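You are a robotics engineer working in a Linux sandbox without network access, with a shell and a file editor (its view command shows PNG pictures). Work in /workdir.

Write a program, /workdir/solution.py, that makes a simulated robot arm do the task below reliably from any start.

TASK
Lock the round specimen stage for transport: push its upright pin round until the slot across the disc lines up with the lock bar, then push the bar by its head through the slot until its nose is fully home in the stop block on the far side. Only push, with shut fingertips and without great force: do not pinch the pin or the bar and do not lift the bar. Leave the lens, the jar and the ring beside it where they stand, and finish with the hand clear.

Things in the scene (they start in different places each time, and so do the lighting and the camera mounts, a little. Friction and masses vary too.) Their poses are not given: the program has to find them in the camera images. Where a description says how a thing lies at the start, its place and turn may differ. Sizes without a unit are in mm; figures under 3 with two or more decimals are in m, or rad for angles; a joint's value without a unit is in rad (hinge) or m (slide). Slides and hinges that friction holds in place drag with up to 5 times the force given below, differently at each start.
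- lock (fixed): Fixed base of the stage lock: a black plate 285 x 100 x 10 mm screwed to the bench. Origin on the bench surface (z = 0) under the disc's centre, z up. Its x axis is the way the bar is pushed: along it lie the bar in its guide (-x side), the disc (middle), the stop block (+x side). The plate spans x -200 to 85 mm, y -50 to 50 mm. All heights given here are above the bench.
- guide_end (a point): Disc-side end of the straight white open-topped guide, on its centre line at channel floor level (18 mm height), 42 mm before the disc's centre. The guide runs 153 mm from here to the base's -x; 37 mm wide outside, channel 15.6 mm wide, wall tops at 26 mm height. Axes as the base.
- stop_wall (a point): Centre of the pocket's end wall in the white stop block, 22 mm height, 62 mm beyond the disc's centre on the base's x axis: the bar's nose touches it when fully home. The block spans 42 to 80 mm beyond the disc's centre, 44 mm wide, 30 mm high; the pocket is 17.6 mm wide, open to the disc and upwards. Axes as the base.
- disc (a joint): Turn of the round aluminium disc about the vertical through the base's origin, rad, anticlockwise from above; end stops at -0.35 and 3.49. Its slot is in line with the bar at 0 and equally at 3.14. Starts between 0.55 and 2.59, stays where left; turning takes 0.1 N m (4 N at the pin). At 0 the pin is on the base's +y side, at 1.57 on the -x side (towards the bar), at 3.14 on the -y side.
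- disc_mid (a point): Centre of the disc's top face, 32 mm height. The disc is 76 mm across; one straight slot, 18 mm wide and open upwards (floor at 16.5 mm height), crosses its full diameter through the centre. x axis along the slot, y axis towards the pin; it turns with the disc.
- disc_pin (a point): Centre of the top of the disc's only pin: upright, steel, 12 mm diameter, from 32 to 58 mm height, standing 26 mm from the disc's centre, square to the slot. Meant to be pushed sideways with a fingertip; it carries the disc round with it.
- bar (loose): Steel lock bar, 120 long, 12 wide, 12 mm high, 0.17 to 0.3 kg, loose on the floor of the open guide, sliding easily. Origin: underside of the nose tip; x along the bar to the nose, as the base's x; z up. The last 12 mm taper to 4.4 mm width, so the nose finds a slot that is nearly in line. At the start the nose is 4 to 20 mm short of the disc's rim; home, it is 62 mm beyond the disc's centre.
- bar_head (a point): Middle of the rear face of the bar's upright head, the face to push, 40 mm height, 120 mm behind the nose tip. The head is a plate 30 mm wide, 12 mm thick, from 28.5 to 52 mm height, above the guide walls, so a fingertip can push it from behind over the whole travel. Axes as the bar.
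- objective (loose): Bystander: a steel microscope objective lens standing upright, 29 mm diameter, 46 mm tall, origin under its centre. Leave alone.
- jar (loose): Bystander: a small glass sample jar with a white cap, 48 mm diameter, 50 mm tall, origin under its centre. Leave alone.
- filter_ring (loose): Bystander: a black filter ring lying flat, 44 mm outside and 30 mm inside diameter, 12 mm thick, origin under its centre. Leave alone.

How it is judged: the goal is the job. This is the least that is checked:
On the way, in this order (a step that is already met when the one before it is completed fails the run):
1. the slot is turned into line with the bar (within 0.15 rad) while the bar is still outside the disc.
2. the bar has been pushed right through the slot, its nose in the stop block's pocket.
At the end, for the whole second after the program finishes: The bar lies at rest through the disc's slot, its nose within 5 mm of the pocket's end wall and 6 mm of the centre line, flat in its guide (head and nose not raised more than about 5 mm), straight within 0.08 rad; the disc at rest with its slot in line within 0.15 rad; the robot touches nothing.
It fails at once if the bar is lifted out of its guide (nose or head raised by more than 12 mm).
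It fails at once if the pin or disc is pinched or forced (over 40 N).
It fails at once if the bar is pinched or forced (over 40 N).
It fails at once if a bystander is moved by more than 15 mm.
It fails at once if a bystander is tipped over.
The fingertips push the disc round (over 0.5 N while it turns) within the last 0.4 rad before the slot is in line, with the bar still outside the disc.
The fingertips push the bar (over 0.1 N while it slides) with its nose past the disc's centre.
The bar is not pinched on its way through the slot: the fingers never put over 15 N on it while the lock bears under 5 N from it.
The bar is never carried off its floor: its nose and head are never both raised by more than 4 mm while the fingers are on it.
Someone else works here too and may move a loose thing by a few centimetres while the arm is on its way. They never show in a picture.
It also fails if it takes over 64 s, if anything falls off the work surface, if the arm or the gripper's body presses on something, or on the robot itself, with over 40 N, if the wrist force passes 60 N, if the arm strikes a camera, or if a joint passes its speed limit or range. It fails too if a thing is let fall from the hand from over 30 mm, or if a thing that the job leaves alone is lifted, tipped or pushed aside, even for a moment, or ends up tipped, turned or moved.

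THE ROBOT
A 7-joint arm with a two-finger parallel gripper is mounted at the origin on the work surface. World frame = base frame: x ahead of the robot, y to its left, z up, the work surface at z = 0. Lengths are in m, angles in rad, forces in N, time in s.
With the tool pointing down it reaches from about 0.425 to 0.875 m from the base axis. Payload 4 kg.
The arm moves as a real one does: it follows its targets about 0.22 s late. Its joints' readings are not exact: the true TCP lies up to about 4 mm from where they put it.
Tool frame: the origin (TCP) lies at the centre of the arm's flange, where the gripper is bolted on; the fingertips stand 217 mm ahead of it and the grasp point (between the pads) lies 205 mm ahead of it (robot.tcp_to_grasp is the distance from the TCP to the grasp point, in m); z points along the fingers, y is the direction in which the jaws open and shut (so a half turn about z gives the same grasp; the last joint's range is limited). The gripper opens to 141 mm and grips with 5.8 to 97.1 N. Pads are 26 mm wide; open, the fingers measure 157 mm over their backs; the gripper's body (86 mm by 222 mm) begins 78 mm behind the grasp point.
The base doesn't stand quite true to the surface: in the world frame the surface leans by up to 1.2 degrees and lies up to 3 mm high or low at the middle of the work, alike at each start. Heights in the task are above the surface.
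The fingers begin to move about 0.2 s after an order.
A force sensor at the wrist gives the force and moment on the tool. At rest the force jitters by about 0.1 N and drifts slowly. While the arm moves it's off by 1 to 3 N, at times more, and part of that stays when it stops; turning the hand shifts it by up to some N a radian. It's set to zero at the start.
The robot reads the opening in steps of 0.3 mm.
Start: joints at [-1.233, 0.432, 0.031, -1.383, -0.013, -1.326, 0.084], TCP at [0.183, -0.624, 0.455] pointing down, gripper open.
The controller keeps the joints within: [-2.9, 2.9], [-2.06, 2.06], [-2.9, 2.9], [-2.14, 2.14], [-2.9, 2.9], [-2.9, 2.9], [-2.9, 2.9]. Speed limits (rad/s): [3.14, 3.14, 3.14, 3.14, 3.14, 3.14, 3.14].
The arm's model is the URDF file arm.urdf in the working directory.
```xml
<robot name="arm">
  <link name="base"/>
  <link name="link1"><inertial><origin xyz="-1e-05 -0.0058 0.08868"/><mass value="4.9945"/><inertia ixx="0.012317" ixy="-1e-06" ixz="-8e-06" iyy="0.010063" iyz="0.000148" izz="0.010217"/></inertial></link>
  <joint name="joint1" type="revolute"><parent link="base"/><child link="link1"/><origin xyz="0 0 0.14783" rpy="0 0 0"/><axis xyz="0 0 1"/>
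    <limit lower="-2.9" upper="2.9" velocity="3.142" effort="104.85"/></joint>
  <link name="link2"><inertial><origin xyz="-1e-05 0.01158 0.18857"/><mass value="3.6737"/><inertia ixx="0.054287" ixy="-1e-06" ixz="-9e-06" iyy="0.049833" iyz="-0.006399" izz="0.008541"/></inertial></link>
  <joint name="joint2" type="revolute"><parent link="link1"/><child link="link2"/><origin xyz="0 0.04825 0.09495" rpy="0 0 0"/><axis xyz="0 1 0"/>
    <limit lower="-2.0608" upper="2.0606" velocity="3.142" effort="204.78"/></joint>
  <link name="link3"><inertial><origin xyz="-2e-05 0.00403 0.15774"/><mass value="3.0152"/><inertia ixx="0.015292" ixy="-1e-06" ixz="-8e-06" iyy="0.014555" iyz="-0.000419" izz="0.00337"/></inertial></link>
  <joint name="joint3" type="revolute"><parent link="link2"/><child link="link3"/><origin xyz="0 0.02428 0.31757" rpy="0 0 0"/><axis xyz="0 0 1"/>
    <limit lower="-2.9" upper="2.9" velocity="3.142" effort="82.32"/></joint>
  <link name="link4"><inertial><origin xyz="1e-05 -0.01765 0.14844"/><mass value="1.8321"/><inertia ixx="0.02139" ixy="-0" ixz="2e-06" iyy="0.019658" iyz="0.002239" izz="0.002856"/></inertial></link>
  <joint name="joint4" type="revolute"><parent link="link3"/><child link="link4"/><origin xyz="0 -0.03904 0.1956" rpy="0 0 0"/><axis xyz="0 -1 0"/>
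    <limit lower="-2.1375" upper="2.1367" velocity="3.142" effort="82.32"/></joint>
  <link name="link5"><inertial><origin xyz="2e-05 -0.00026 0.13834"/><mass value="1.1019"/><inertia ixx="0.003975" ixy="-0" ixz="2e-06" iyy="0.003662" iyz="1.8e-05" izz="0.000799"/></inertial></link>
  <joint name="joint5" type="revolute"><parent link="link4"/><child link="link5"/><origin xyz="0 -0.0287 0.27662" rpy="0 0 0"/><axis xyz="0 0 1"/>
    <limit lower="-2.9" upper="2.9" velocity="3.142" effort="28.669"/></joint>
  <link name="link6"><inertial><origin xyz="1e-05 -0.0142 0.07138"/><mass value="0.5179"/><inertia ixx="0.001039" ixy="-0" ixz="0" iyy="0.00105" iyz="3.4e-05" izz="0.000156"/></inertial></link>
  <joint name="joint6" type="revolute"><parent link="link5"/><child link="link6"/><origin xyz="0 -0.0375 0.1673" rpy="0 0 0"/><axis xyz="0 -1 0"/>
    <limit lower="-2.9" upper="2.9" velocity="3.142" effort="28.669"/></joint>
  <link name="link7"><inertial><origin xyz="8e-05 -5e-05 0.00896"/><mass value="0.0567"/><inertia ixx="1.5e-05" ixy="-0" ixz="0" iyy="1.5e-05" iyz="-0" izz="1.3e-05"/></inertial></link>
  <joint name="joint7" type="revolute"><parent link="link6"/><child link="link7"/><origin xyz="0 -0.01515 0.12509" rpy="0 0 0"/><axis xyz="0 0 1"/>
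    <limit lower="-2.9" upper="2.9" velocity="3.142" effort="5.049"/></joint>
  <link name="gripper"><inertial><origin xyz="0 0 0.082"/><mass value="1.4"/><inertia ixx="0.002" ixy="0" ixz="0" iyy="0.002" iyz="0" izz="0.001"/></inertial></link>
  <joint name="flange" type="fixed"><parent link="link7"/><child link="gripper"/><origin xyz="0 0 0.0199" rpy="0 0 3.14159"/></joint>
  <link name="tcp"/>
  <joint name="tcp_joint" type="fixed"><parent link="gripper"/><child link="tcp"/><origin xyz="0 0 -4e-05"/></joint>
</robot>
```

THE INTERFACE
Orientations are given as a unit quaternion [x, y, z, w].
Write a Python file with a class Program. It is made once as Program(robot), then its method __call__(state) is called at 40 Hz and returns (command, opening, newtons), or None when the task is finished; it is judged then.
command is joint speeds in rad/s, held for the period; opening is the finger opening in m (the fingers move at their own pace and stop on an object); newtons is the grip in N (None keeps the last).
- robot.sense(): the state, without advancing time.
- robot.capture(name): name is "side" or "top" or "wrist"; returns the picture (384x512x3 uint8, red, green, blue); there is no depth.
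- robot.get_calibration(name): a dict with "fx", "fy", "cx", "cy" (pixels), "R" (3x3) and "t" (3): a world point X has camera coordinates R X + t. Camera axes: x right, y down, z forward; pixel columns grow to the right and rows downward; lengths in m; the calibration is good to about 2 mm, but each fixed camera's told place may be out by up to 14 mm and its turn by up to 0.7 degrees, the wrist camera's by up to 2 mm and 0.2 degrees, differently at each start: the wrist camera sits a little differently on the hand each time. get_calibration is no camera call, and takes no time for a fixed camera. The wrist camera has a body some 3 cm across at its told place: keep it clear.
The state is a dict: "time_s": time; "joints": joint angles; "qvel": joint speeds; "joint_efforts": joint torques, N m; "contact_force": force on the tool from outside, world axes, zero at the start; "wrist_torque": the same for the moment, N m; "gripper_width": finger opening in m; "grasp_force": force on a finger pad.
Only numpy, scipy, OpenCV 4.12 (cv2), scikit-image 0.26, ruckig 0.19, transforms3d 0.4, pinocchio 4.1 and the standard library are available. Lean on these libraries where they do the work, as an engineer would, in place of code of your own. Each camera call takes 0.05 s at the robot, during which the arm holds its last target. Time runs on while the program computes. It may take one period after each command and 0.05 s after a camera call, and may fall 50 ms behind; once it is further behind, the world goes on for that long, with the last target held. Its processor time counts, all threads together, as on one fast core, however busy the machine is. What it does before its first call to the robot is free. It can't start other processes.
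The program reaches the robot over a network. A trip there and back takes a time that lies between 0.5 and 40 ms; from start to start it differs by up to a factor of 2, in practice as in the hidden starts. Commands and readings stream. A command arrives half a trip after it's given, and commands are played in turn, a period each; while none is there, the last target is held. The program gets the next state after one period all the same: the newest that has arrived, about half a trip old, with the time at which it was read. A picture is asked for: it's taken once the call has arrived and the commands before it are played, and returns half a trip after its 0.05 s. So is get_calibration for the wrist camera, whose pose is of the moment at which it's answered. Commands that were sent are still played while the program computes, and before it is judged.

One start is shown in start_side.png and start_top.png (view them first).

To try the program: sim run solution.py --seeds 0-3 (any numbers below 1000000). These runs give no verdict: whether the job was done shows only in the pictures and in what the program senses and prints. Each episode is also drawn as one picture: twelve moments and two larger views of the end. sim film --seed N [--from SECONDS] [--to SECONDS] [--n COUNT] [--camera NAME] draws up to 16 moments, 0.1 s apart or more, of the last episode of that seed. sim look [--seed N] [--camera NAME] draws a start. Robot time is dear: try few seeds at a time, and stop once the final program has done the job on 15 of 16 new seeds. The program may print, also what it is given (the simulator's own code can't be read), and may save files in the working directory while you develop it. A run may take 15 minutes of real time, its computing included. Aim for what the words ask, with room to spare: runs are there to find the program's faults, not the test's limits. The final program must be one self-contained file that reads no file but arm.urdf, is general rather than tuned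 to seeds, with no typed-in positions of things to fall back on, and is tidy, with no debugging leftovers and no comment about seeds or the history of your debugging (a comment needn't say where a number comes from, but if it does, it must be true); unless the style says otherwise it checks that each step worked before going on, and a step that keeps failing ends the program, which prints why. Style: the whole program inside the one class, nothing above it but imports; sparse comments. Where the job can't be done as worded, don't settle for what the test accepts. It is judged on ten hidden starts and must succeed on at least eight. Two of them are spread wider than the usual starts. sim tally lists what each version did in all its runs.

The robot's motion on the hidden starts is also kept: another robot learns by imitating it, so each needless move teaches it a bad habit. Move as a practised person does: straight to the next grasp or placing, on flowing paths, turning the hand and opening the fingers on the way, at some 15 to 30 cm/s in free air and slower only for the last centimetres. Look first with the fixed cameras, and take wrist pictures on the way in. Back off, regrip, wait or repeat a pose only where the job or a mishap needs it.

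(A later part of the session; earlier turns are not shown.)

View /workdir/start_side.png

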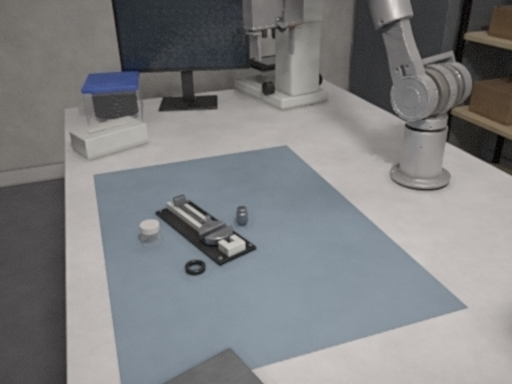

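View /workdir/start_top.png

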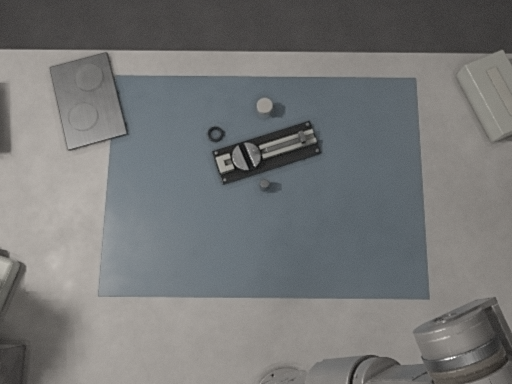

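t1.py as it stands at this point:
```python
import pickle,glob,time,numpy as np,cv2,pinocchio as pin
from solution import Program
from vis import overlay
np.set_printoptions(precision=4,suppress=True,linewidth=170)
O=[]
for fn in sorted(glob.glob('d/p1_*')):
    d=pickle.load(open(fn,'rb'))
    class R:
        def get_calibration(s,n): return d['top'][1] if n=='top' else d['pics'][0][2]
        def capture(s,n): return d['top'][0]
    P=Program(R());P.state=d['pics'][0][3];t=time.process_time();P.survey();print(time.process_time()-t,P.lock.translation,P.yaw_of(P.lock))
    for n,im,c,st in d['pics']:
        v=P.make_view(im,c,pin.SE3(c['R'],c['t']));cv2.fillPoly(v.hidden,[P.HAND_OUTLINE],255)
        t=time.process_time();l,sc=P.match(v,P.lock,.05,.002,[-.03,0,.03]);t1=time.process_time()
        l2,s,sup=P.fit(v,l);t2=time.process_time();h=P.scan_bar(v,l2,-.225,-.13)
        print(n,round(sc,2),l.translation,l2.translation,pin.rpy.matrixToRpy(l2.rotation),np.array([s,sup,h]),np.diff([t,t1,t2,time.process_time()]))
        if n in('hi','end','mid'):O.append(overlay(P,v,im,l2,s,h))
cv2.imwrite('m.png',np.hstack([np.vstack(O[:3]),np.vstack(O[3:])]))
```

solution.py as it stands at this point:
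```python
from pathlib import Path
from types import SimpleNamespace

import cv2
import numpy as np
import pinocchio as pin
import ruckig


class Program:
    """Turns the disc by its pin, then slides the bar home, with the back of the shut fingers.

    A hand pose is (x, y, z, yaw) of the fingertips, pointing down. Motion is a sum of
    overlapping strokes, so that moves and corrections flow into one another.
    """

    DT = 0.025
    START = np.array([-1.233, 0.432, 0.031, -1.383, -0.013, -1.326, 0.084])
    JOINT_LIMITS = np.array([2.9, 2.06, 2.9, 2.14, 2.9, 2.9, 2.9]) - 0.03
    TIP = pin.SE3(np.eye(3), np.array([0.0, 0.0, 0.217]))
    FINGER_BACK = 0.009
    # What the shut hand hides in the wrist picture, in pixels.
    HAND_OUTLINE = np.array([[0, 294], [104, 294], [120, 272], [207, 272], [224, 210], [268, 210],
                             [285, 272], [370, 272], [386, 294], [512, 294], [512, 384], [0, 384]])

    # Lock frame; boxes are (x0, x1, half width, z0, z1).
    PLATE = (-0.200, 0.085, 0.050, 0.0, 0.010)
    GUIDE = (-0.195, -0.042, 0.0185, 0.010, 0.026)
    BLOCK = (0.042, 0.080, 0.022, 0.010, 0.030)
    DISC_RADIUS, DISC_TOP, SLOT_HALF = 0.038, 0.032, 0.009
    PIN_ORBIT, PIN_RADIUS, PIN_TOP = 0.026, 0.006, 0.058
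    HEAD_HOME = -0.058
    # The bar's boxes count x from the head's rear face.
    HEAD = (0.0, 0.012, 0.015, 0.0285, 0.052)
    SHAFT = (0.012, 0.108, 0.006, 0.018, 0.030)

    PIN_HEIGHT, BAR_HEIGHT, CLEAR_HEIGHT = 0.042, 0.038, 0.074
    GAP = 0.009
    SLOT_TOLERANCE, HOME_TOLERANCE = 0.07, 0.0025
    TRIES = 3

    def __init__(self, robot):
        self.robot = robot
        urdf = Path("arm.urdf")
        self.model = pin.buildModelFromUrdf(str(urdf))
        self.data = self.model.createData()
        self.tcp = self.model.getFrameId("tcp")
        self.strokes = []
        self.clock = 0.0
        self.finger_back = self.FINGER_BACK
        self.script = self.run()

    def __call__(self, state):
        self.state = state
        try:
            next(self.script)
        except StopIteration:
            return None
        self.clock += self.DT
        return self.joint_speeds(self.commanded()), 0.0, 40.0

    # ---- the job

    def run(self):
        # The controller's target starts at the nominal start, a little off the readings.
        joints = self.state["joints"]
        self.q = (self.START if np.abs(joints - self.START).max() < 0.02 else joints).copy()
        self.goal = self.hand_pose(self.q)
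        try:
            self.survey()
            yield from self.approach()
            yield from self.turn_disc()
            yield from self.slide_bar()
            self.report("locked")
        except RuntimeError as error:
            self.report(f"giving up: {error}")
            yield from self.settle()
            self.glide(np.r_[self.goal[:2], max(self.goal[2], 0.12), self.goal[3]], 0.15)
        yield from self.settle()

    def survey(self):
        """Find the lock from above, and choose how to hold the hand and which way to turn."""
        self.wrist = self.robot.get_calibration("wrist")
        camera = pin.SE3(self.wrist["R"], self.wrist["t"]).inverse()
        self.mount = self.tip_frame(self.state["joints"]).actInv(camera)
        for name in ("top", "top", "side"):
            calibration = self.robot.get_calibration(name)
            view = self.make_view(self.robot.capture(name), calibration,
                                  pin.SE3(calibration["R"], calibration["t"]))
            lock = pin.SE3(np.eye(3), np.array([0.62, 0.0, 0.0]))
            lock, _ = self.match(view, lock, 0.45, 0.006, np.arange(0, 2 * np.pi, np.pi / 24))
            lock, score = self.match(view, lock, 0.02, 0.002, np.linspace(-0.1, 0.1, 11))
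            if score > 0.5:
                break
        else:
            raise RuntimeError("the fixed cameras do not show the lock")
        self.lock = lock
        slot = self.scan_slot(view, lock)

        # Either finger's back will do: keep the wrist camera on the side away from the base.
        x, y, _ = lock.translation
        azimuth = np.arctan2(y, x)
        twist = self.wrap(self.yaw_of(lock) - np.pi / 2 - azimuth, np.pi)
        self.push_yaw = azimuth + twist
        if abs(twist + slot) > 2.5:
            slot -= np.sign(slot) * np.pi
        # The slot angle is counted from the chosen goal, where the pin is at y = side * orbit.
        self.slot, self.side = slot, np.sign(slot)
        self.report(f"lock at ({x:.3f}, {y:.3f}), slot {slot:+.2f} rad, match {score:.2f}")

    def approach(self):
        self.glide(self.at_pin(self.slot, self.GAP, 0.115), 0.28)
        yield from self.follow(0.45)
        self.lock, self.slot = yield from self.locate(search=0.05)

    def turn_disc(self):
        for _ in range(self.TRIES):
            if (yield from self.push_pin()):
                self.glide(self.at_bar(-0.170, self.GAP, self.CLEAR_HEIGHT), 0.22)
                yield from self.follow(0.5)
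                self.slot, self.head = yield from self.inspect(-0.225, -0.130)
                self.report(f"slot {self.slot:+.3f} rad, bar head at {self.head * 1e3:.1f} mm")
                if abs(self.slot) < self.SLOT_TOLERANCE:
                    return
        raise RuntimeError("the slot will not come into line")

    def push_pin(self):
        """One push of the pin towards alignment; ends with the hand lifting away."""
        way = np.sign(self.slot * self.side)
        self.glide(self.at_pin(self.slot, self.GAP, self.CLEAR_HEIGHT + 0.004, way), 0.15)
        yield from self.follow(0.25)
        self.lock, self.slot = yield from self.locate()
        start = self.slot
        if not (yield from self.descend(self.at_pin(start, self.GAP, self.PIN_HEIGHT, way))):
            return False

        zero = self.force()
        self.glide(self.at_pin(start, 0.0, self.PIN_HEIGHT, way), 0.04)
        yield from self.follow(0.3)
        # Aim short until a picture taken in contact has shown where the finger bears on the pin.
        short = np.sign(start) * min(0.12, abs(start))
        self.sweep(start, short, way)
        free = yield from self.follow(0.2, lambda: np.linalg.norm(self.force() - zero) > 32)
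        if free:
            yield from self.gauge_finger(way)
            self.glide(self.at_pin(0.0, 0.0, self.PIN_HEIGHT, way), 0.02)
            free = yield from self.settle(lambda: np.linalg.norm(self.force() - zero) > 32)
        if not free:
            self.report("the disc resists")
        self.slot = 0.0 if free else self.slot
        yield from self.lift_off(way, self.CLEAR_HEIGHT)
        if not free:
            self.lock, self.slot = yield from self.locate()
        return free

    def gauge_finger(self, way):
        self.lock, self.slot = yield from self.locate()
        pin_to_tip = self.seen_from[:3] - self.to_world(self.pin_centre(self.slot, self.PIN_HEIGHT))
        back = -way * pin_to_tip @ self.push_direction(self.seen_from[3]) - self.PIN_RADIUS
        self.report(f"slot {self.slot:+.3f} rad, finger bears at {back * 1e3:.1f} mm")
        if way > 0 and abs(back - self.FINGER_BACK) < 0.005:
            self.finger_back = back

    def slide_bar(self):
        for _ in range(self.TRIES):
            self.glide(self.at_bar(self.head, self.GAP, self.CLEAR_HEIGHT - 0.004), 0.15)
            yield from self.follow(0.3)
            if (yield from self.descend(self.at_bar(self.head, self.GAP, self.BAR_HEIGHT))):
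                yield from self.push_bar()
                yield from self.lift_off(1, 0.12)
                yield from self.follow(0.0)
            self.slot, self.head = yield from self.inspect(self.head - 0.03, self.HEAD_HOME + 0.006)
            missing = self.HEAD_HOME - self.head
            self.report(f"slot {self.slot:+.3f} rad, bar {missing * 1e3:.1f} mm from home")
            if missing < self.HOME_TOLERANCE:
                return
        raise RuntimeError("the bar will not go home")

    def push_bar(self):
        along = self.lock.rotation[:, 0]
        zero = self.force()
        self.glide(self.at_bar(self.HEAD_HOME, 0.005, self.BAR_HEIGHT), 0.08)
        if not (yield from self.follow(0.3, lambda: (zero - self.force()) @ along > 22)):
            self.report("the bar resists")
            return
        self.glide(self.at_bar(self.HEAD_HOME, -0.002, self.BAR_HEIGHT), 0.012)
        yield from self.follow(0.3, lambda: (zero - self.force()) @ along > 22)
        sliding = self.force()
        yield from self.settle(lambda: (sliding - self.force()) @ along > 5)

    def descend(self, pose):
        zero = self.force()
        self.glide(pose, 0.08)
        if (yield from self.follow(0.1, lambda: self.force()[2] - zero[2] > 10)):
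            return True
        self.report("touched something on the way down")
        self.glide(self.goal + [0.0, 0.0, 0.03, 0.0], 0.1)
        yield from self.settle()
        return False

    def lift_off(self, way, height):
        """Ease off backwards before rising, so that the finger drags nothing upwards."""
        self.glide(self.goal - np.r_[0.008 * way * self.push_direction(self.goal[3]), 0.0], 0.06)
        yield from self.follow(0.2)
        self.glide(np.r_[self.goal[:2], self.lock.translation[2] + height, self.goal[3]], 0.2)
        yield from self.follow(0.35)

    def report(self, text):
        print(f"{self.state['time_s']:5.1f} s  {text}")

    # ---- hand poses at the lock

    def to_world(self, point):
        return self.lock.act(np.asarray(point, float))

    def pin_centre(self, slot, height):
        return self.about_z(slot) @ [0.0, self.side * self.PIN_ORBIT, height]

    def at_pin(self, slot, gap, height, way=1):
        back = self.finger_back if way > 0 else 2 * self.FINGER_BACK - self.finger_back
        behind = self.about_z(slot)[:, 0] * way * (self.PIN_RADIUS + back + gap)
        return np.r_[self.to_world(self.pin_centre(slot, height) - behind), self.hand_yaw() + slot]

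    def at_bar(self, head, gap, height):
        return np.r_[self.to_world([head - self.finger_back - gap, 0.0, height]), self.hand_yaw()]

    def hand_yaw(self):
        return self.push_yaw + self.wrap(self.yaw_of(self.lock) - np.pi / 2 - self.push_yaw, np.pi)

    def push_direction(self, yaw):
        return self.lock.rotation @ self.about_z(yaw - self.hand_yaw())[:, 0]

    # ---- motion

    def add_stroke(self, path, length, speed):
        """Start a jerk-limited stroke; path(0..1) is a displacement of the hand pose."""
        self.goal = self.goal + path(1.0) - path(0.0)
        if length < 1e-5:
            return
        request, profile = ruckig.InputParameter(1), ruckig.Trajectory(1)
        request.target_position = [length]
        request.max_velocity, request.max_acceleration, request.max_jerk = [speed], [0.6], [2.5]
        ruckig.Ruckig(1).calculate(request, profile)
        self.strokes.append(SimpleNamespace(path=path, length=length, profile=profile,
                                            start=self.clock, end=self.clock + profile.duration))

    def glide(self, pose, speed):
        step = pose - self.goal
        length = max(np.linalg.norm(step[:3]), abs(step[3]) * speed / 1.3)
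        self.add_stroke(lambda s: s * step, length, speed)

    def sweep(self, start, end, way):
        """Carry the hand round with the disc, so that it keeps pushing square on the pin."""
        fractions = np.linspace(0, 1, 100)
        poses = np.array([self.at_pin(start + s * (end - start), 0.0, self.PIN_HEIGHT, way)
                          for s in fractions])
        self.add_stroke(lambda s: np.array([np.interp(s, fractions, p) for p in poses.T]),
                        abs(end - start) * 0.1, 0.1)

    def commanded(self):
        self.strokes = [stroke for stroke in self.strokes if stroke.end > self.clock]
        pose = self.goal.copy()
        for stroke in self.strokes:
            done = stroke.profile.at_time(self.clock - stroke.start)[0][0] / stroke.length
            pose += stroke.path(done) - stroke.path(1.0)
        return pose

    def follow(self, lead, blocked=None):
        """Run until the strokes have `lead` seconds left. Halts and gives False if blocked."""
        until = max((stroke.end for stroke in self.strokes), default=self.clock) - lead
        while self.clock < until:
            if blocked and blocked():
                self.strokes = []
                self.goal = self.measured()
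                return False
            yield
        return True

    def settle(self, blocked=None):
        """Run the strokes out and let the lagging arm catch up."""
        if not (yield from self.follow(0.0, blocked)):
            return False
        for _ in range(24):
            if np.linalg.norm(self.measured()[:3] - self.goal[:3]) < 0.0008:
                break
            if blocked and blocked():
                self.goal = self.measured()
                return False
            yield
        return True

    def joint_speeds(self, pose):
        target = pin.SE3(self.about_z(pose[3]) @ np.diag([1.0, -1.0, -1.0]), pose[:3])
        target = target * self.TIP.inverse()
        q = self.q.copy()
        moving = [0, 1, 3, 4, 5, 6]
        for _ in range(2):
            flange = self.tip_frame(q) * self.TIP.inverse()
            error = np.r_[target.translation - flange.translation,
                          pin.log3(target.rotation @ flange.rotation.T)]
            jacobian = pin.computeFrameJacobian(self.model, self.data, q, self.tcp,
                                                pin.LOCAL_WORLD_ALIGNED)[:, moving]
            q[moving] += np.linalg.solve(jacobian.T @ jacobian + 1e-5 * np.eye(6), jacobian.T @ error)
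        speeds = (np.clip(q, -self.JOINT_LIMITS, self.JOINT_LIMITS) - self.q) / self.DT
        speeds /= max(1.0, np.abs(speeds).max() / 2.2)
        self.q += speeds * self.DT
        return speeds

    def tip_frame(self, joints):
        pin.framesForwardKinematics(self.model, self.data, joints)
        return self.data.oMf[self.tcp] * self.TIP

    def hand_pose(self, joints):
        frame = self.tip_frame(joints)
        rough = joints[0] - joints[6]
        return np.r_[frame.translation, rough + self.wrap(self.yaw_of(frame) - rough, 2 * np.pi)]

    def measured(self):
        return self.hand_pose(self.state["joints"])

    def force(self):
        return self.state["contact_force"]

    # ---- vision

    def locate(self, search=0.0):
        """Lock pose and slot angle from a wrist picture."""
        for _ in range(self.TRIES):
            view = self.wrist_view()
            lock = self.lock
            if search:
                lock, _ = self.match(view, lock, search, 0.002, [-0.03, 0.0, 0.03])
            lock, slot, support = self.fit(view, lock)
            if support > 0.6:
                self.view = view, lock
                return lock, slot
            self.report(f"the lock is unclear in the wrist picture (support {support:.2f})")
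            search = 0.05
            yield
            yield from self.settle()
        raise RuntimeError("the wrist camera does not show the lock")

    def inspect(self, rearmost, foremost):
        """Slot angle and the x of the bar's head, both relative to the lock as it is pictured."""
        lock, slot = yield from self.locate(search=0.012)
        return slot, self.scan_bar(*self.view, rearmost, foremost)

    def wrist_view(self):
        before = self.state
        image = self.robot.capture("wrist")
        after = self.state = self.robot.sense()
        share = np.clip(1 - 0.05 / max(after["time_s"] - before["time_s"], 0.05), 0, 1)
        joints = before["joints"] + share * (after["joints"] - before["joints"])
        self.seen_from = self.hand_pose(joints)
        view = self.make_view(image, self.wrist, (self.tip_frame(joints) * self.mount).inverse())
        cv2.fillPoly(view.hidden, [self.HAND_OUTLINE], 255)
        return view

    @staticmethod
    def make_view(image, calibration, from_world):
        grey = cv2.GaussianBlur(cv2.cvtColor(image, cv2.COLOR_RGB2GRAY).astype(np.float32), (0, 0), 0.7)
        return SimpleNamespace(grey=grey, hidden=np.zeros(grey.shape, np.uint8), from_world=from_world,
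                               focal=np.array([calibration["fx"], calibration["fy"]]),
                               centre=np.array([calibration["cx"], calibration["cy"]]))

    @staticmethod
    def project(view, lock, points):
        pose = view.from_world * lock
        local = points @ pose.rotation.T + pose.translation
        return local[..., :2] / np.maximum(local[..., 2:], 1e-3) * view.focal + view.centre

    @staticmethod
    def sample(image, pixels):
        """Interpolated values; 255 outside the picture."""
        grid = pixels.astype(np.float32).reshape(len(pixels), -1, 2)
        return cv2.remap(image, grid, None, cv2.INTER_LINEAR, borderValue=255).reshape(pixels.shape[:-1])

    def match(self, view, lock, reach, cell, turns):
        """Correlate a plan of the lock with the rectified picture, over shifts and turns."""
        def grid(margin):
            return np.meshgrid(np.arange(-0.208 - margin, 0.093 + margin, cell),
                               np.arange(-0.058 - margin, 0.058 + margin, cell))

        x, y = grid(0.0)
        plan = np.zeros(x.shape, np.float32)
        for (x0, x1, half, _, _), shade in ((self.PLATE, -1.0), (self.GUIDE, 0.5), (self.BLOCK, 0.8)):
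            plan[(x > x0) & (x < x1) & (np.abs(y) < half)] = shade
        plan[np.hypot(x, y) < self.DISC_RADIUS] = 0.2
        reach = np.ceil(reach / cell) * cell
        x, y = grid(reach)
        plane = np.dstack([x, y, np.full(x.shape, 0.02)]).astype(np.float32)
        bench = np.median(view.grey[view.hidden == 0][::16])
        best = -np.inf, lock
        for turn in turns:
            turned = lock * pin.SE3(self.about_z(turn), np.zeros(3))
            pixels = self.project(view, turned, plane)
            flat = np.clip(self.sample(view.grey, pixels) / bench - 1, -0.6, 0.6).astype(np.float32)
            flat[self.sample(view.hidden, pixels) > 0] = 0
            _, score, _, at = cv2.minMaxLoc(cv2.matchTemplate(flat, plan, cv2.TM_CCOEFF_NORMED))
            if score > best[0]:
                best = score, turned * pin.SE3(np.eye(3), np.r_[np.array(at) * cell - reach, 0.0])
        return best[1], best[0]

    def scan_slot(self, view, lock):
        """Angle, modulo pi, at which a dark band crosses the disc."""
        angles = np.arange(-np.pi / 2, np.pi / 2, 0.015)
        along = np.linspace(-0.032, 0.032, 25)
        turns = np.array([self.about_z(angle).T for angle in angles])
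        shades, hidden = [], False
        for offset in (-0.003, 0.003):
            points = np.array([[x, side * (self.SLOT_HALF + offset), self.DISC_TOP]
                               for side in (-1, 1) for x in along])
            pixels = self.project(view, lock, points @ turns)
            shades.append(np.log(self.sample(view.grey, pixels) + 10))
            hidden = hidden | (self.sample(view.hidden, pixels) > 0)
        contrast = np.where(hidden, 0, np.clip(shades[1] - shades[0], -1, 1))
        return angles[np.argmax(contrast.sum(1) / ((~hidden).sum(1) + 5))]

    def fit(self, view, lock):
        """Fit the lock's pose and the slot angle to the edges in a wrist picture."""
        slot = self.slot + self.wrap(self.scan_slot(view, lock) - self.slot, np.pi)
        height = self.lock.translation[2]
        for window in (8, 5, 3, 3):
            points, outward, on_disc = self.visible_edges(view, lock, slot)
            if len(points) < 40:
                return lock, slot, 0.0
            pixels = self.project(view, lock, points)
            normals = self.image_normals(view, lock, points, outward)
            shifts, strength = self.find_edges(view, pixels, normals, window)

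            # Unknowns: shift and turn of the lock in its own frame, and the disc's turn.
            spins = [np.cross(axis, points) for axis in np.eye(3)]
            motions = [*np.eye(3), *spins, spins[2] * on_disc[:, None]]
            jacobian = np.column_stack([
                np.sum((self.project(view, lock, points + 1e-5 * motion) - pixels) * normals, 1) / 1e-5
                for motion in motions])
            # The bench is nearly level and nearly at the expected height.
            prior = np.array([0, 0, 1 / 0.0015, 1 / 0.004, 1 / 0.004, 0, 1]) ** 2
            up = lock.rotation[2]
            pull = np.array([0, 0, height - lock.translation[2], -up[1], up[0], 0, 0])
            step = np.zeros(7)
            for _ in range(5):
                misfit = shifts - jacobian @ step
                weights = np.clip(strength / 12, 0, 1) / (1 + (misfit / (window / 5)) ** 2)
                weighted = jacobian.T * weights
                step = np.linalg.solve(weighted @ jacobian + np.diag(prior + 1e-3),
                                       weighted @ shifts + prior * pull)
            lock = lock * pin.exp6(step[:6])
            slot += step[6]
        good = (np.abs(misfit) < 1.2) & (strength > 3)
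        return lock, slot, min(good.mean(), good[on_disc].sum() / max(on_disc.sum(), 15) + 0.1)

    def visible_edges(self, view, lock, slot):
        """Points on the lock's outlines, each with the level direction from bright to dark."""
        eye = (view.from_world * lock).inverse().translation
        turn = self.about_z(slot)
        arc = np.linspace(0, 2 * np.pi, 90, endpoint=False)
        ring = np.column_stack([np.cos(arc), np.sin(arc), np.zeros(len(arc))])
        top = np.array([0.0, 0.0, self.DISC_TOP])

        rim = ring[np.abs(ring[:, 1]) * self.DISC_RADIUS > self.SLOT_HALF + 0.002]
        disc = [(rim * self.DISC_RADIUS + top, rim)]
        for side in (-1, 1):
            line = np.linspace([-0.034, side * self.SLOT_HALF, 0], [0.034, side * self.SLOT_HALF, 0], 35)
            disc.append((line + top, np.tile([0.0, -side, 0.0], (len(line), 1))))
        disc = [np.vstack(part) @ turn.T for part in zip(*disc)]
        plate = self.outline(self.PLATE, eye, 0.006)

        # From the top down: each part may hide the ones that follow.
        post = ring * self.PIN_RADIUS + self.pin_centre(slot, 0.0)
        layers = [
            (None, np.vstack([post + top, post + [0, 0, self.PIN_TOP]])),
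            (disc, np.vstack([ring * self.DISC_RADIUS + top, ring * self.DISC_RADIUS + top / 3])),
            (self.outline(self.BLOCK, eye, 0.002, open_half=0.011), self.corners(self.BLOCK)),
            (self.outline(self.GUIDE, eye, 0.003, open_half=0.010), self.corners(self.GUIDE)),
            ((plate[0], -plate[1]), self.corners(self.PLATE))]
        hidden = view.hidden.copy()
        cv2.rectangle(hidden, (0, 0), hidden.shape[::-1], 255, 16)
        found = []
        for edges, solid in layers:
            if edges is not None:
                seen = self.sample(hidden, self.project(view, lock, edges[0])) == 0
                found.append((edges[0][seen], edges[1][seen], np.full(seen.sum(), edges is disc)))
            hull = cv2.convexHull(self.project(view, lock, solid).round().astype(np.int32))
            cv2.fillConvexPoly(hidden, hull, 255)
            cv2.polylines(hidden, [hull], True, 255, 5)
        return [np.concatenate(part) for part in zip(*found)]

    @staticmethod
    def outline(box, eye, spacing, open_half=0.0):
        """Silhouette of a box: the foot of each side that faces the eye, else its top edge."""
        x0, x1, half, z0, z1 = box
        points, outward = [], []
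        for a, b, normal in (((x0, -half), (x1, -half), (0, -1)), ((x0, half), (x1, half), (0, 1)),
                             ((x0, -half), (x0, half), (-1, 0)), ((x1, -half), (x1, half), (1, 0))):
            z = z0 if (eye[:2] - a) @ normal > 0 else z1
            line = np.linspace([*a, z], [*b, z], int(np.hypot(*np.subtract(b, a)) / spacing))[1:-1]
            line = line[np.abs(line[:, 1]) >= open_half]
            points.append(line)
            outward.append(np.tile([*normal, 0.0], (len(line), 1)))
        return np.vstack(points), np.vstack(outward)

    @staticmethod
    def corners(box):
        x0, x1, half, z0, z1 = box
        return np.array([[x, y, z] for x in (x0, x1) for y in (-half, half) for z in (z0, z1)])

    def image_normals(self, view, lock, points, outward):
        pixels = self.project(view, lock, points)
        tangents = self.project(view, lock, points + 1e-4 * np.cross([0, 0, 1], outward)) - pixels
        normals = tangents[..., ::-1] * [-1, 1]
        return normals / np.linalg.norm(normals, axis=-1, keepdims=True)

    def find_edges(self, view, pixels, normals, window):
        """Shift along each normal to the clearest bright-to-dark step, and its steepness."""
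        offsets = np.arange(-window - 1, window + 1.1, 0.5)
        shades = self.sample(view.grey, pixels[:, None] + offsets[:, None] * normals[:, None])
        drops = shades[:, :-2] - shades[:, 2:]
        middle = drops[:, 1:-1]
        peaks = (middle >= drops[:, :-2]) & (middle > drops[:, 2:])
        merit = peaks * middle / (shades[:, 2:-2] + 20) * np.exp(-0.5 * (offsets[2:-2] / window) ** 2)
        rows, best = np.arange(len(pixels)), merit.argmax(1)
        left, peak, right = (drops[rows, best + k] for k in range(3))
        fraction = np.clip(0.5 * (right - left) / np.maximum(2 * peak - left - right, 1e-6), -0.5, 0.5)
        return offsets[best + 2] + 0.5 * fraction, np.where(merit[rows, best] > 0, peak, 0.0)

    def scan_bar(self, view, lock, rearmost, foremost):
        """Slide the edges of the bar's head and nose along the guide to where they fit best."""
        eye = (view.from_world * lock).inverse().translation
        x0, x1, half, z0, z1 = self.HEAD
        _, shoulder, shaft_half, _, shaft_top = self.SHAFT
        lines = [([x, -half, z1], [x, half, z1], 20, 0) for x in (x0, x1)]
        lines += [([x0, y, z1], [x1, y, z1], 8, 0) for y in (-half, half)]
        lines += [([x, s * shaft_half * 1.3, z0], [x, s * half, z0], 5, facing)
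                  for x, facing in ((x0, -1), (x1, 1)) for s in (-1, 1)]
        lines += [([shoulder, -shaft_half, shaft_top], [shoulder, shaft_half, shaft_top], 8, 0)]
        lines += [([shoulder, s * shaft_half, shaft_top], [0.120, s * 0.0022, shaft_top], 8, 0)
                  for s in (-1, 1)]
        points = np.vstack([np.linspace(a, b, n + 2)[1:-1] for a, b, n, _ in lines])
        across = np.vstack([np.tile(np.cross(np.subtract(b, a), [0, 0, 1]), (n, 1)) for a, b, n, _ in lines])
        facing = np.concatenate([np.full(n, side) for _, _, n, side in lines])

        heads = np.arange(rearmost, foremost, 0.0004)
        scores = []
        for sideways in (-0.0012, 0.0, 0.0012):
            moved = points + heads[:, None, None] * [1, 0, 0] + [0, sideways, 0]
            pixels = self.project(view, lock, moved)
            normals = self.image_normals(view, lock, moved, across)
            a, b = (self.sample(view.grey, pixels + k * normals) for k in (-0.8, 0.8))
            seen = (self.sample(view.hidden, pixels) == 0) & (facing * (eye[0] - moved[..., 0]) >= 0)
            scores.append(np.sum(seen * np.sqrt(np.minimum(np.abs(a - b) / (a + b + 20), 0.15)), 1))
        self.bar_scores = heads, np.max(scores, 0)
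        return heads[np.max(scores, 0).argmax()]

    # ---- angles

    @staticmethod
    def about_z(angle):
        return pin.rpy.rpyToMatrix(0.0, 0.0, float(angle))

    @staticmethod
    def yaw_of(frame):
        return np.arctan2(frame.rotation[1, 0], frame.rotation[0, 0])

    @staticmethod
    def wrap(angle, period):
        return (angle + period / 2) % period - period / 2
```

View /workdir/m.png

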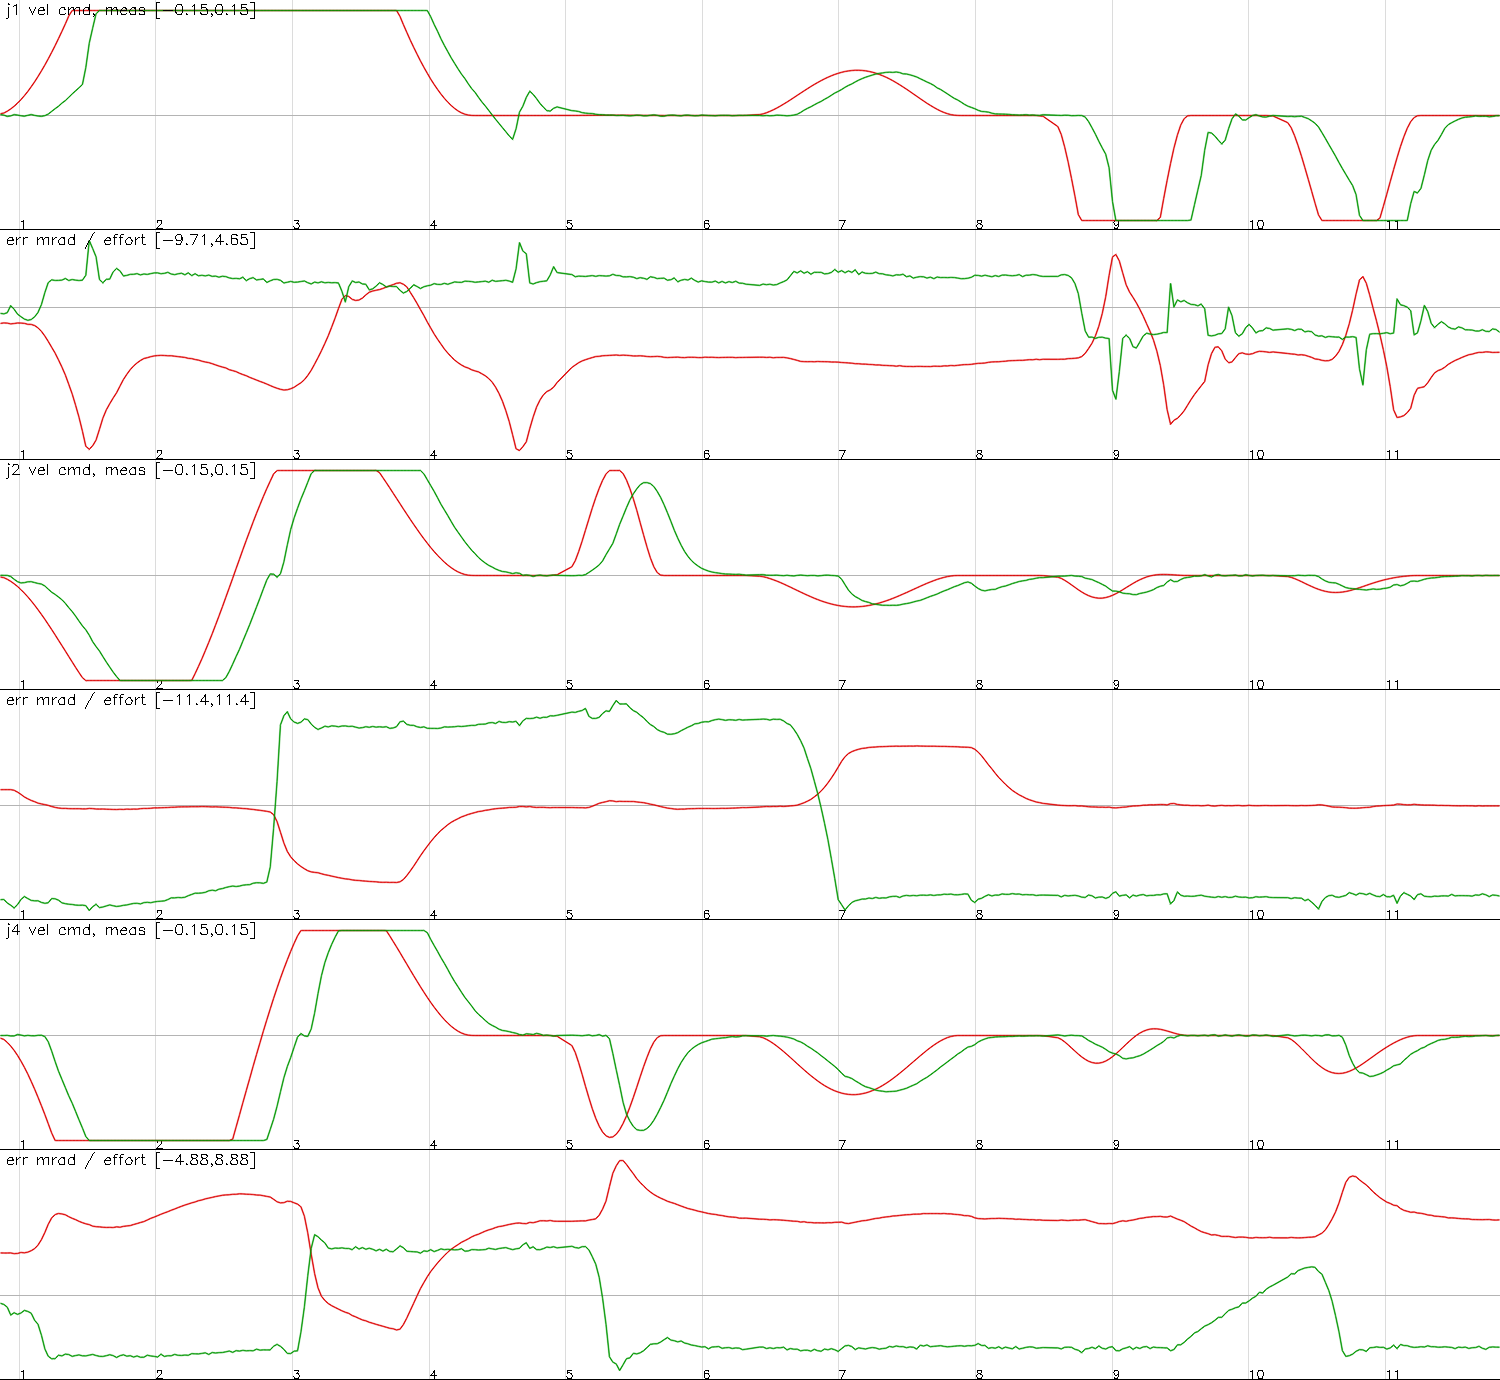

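```bash
cd /workdir; cat > t2.py <<'E'
import pickle,glob,time,numpy as np,cv2,pinocchio as pin
from solution import Program
np.set_printoptions(precision=4,suppress=True,linewidth=170)
P=Program(None)
tops=[pickle.load(open(f,'rb'))['top'] for f in sorted(glob.glob('d/p1_*'))]
c0=pickle.load(open('d/p0.pkl','rb'))['top'][1]
tops+=[(cv2.imread(f'pics/look_{i}.png')[...,::-1].copy(),c0) for i in range(6,22)]
for im,c in tops:
    v=P.make_view(im,c,pin.SE3(c['R'],c['t']))
    l,s=P.match(v,pin.SE3(np.eye(3),np.array([.62,0,0])),.45,.006,np.arange(0,2*np.pi,np.pi/24))
    l2,s2=P.match(v,l,.02,.002,np.linspace(-.1,.1,11))
    print(np.array([s,s2]),l2.translation,round(P.yaw_of(l2),2),round(P.scan_slot(v,l2),2),np.median(v.grey))
E
python t2.py
```

```text
[0.65   0.6874] [0.6089 0.0046 0.    ] 1.16 1.07 115.115555
[1. 0.] [ 1.2109 -0.0836  0.    ] -2.59 -1.57 114.18051
[0.7452 0.7517] [0.6016 0.0683 0.    ] 1.07 -1.42 112.4012
[0.6984 0.7526] [0.5493 0.1069 0.    ] 2.13 -1.47 114.11878
[0.6602 0.6711] [ 0.6027 -0.0339  0.    ] 1.05 1.07 115.167885
[0.6301 0.7318] [0.4957 0.1308 0.    ] 1.66 -1.11 114.216644
[0.7765 0.7572] [0.4777 0.0849 0.    ] 1.2 -0.81 115.01592
[0.6416 0.7715] [0.471  0.1707 0.    ] 1.4 0.66 112.17942
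[0.7197 0.7559] [0.5375 0.1237 0.    ] 1.48 -1.2 115.01912
[0.6903 0.7222] [0.4443 0.0098 0.    ] 1.22 -0.97 120.90176
[0.6881 0.7857] [0.4873 0.0244 0.    ] 1.89 0.75 115.3871
[0.6254 0.7199] [0.6209 0.0381 0.    ] 1.76 0.63 112.78904
[0.7625 0.7898] [0.529  0.0312 0.    ] 1.16 1.43 111.83695
[0.8159 0.    ] [1.2333 0.1091 0.    ] -2.33 -1.57 120.20134
[0.6008 0.6993] [0.6404 0.028  0.    ] 1.26 -0.76 115.78427
[0.6623 0.7318] [0.5996 0.179  0.    ] 1.37 -0.76 118.80206
[0.6097 0.6863] [0.5466 0.0777 0.    ] 1.92 1.52 113.04669
[0.7692 0.    ] [1.2234 0.0864 0.    ] -2.33 -1.57 115.77147
```

```bash
cd /workdir; python - <<'E'
s=open('solution.py').read()
s=s.replace("""            _, score, _, at = cv2.minMaxLoc(cv2.matchTemplate(flat, plan, cv2.TM_CCOEFF_NORMED))
""","""            # The floor on the variance keeps blank patches from scoring.
            products = cv2.matchTemplate(flat, plan, cv2.TM_CCORR)
            mean, square = (cv2.blur(part, plan.shape[::-1], anchor=(0, 0))[:len(products), :products.shape[1]]
                            for part in (flat, flat * flat))
            _, score, _, at = cv2.minMaxLoc(products / np.sqrt(square - mean ** 2 + 0.01))
""")
s=s.replace("""        reach = np.ceil(""","""        plan = (plan - plan.mean()) / (plan.std() * plan.size)
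        reach = np.ceil(""")
open('solution.py','w').write(s)
E
python t2.py; python t1.py
```

View /workdir/m.png

```text
[0.6094 0.645 ] [0.6089 0.0046 0.    ] 1.16 1.07 115.115555
[0.5836 0.6861] [0.4729 0.1218 0.    ] 1.66 -1.11 114.18051
[0.7093 0.717 ] [0.6016 0.0683 0.    ] 1.07 -1.42 112.4012
[0.6626 0.7148] [0.5493 0.1069 0.    ] 2.13 -1.47 114.11878
[0.6192 0.6302] [ 0.6027 -0.0339  0.    ] 1.05 1.07 115.167885
[0.5982 0.6957] [0.4957 0.1308 0.    ] 1.66 -1.11 114.216644
[0.7311 0.7135] [0.4777 0.0849 0.    ] 1.2 -0.81 115.01592
[0.6111 0.7354] [0.471  0.1707 0.    ] 1.4 0.66 112.17942
[0.677  0.7125] [0.5375 0.1237 0.    ] 1.48 -1.2 115.01912
[0.6494 0.6806] [0.4443 0.0098 0.    ] 1.22 -0.97 120.90176
[0.6551 0.7487] [0.4873 0.0244 0.    ] 1.89 0.75 115.3871
[0.5887 0.6784] [0.6209 0.0381 0.    ] 1.76 0.63 112.78904
[0.7232 0.7501] [0.529  0.0312 0.    ] 1.16 1.43 111.83695
[0.5876 0.7249] [0.5381 0.0216 0.    ] 1.11 -0.66 120.20134
[0.573  0.6684] [0.6404 0.028  0.    ] 1.26 -0.76 115.78427
[0.6239 0.6905] [0.5996 0.179  0.    ] 1.37 -0.76 118.80206
[0.5801 0.654 ] [0.5466 0.0777 0.    ] 1.92 1.52 113.04669
[0.5931 0.7077] [0.521  0.1443 0.    ] 1.11 1.5 115.77147
  4.9 s  lock at (0.609, 0.005), slot +1.07 rad, match 0.65
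0.4364253829999999 [0.6089 0.0046 0.    ] 1.1580972450961724
hi 0.45 [ 0.5959 -0.001   0.    ] [ 0.5974 -0.0028  0.0003] [-0.0071 -0.0008  1.163 ] [ 1.1065  0.8333 -0.145 ] [0.0426 0.0305 0.0397]
lo 0.37 [ 0.5978 -0.0017  0.    ] [ 0.597  -0.0032  0.0003] [-0.0066 -0.0007  1.1608] [ 1.1076  0.8584 -0.1302] [0.0424 0.0313 0.0342]
end 0.51 [0.5955 0.0039 0.    ] [ 0.596  -0.0005  0.0001] [-0.0083 -0.0009  1.1609] [ 1.1094  0.875  -0.1686] [0.042  0.03   0.0383]
mid 0.42 [0.5937 0.0043 0.    ] [ 0.5956 -0.0007  0.0001] [-0.0047  0.0033  1.1617] [ 1.1157  0.8506 -0.1682] [0.0407 0.0282 0.0503]
head 0.46 [0.5955 0.0039 0.    ] [ 0.5961 -0.0004  0.0015] [-0.0013  0.0013  1.1599] [ 1.0866  0.8333 -0.157 ] [0.0411 0.0273 0.0446]
  4.9 s  lock at (0.473, 0.122), slot -1.11 rad, match 0.69
0.3178842159999997 [0.4729 0.1218 0.    ] 1.6616960206944709
hi 0.6 [0.472  0.1317 0.    ] [ 0.4734  0.1296 -0.0005] [-0.0005  0.0024  1.6563] [-1.1069  0.8863 -0.177 ] [0.035  0.017  0.0245]
lo 0.55 [0.472  0.1317 0.    ] [0.4731 0.1289 0.0005] [0.0004 0.0021 1.6568] [-1.1199  0.8442 -0.1766] [0.0344 0.0153 0.0206]
end 0.45 [0.474  0.1319 0.    ] [ 0.4727  0.128  -0.0018] [-0.001   0.0049  1.6515] [-1.0898  0.9176 -0.177 ] [0.0275 0.0163 0.0201]
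mid 0.48 [0.4724 0.1277 0.    ] [ 0.4721  0.1284 -0.0024] [-0.0044  0.0028  1.6522] [-1.0889  0.9085 -0.1782] [0.0279 0.0163 0.0225]
head 0.5 [0.47   0.1315 0.    ] [ 0.4723  0.1279 -0.0011] [-0.0023 -0.0012  1.6495] [-1.5708  0.4333 -0.1758] [0.0277 0.0146 0.0337]
```

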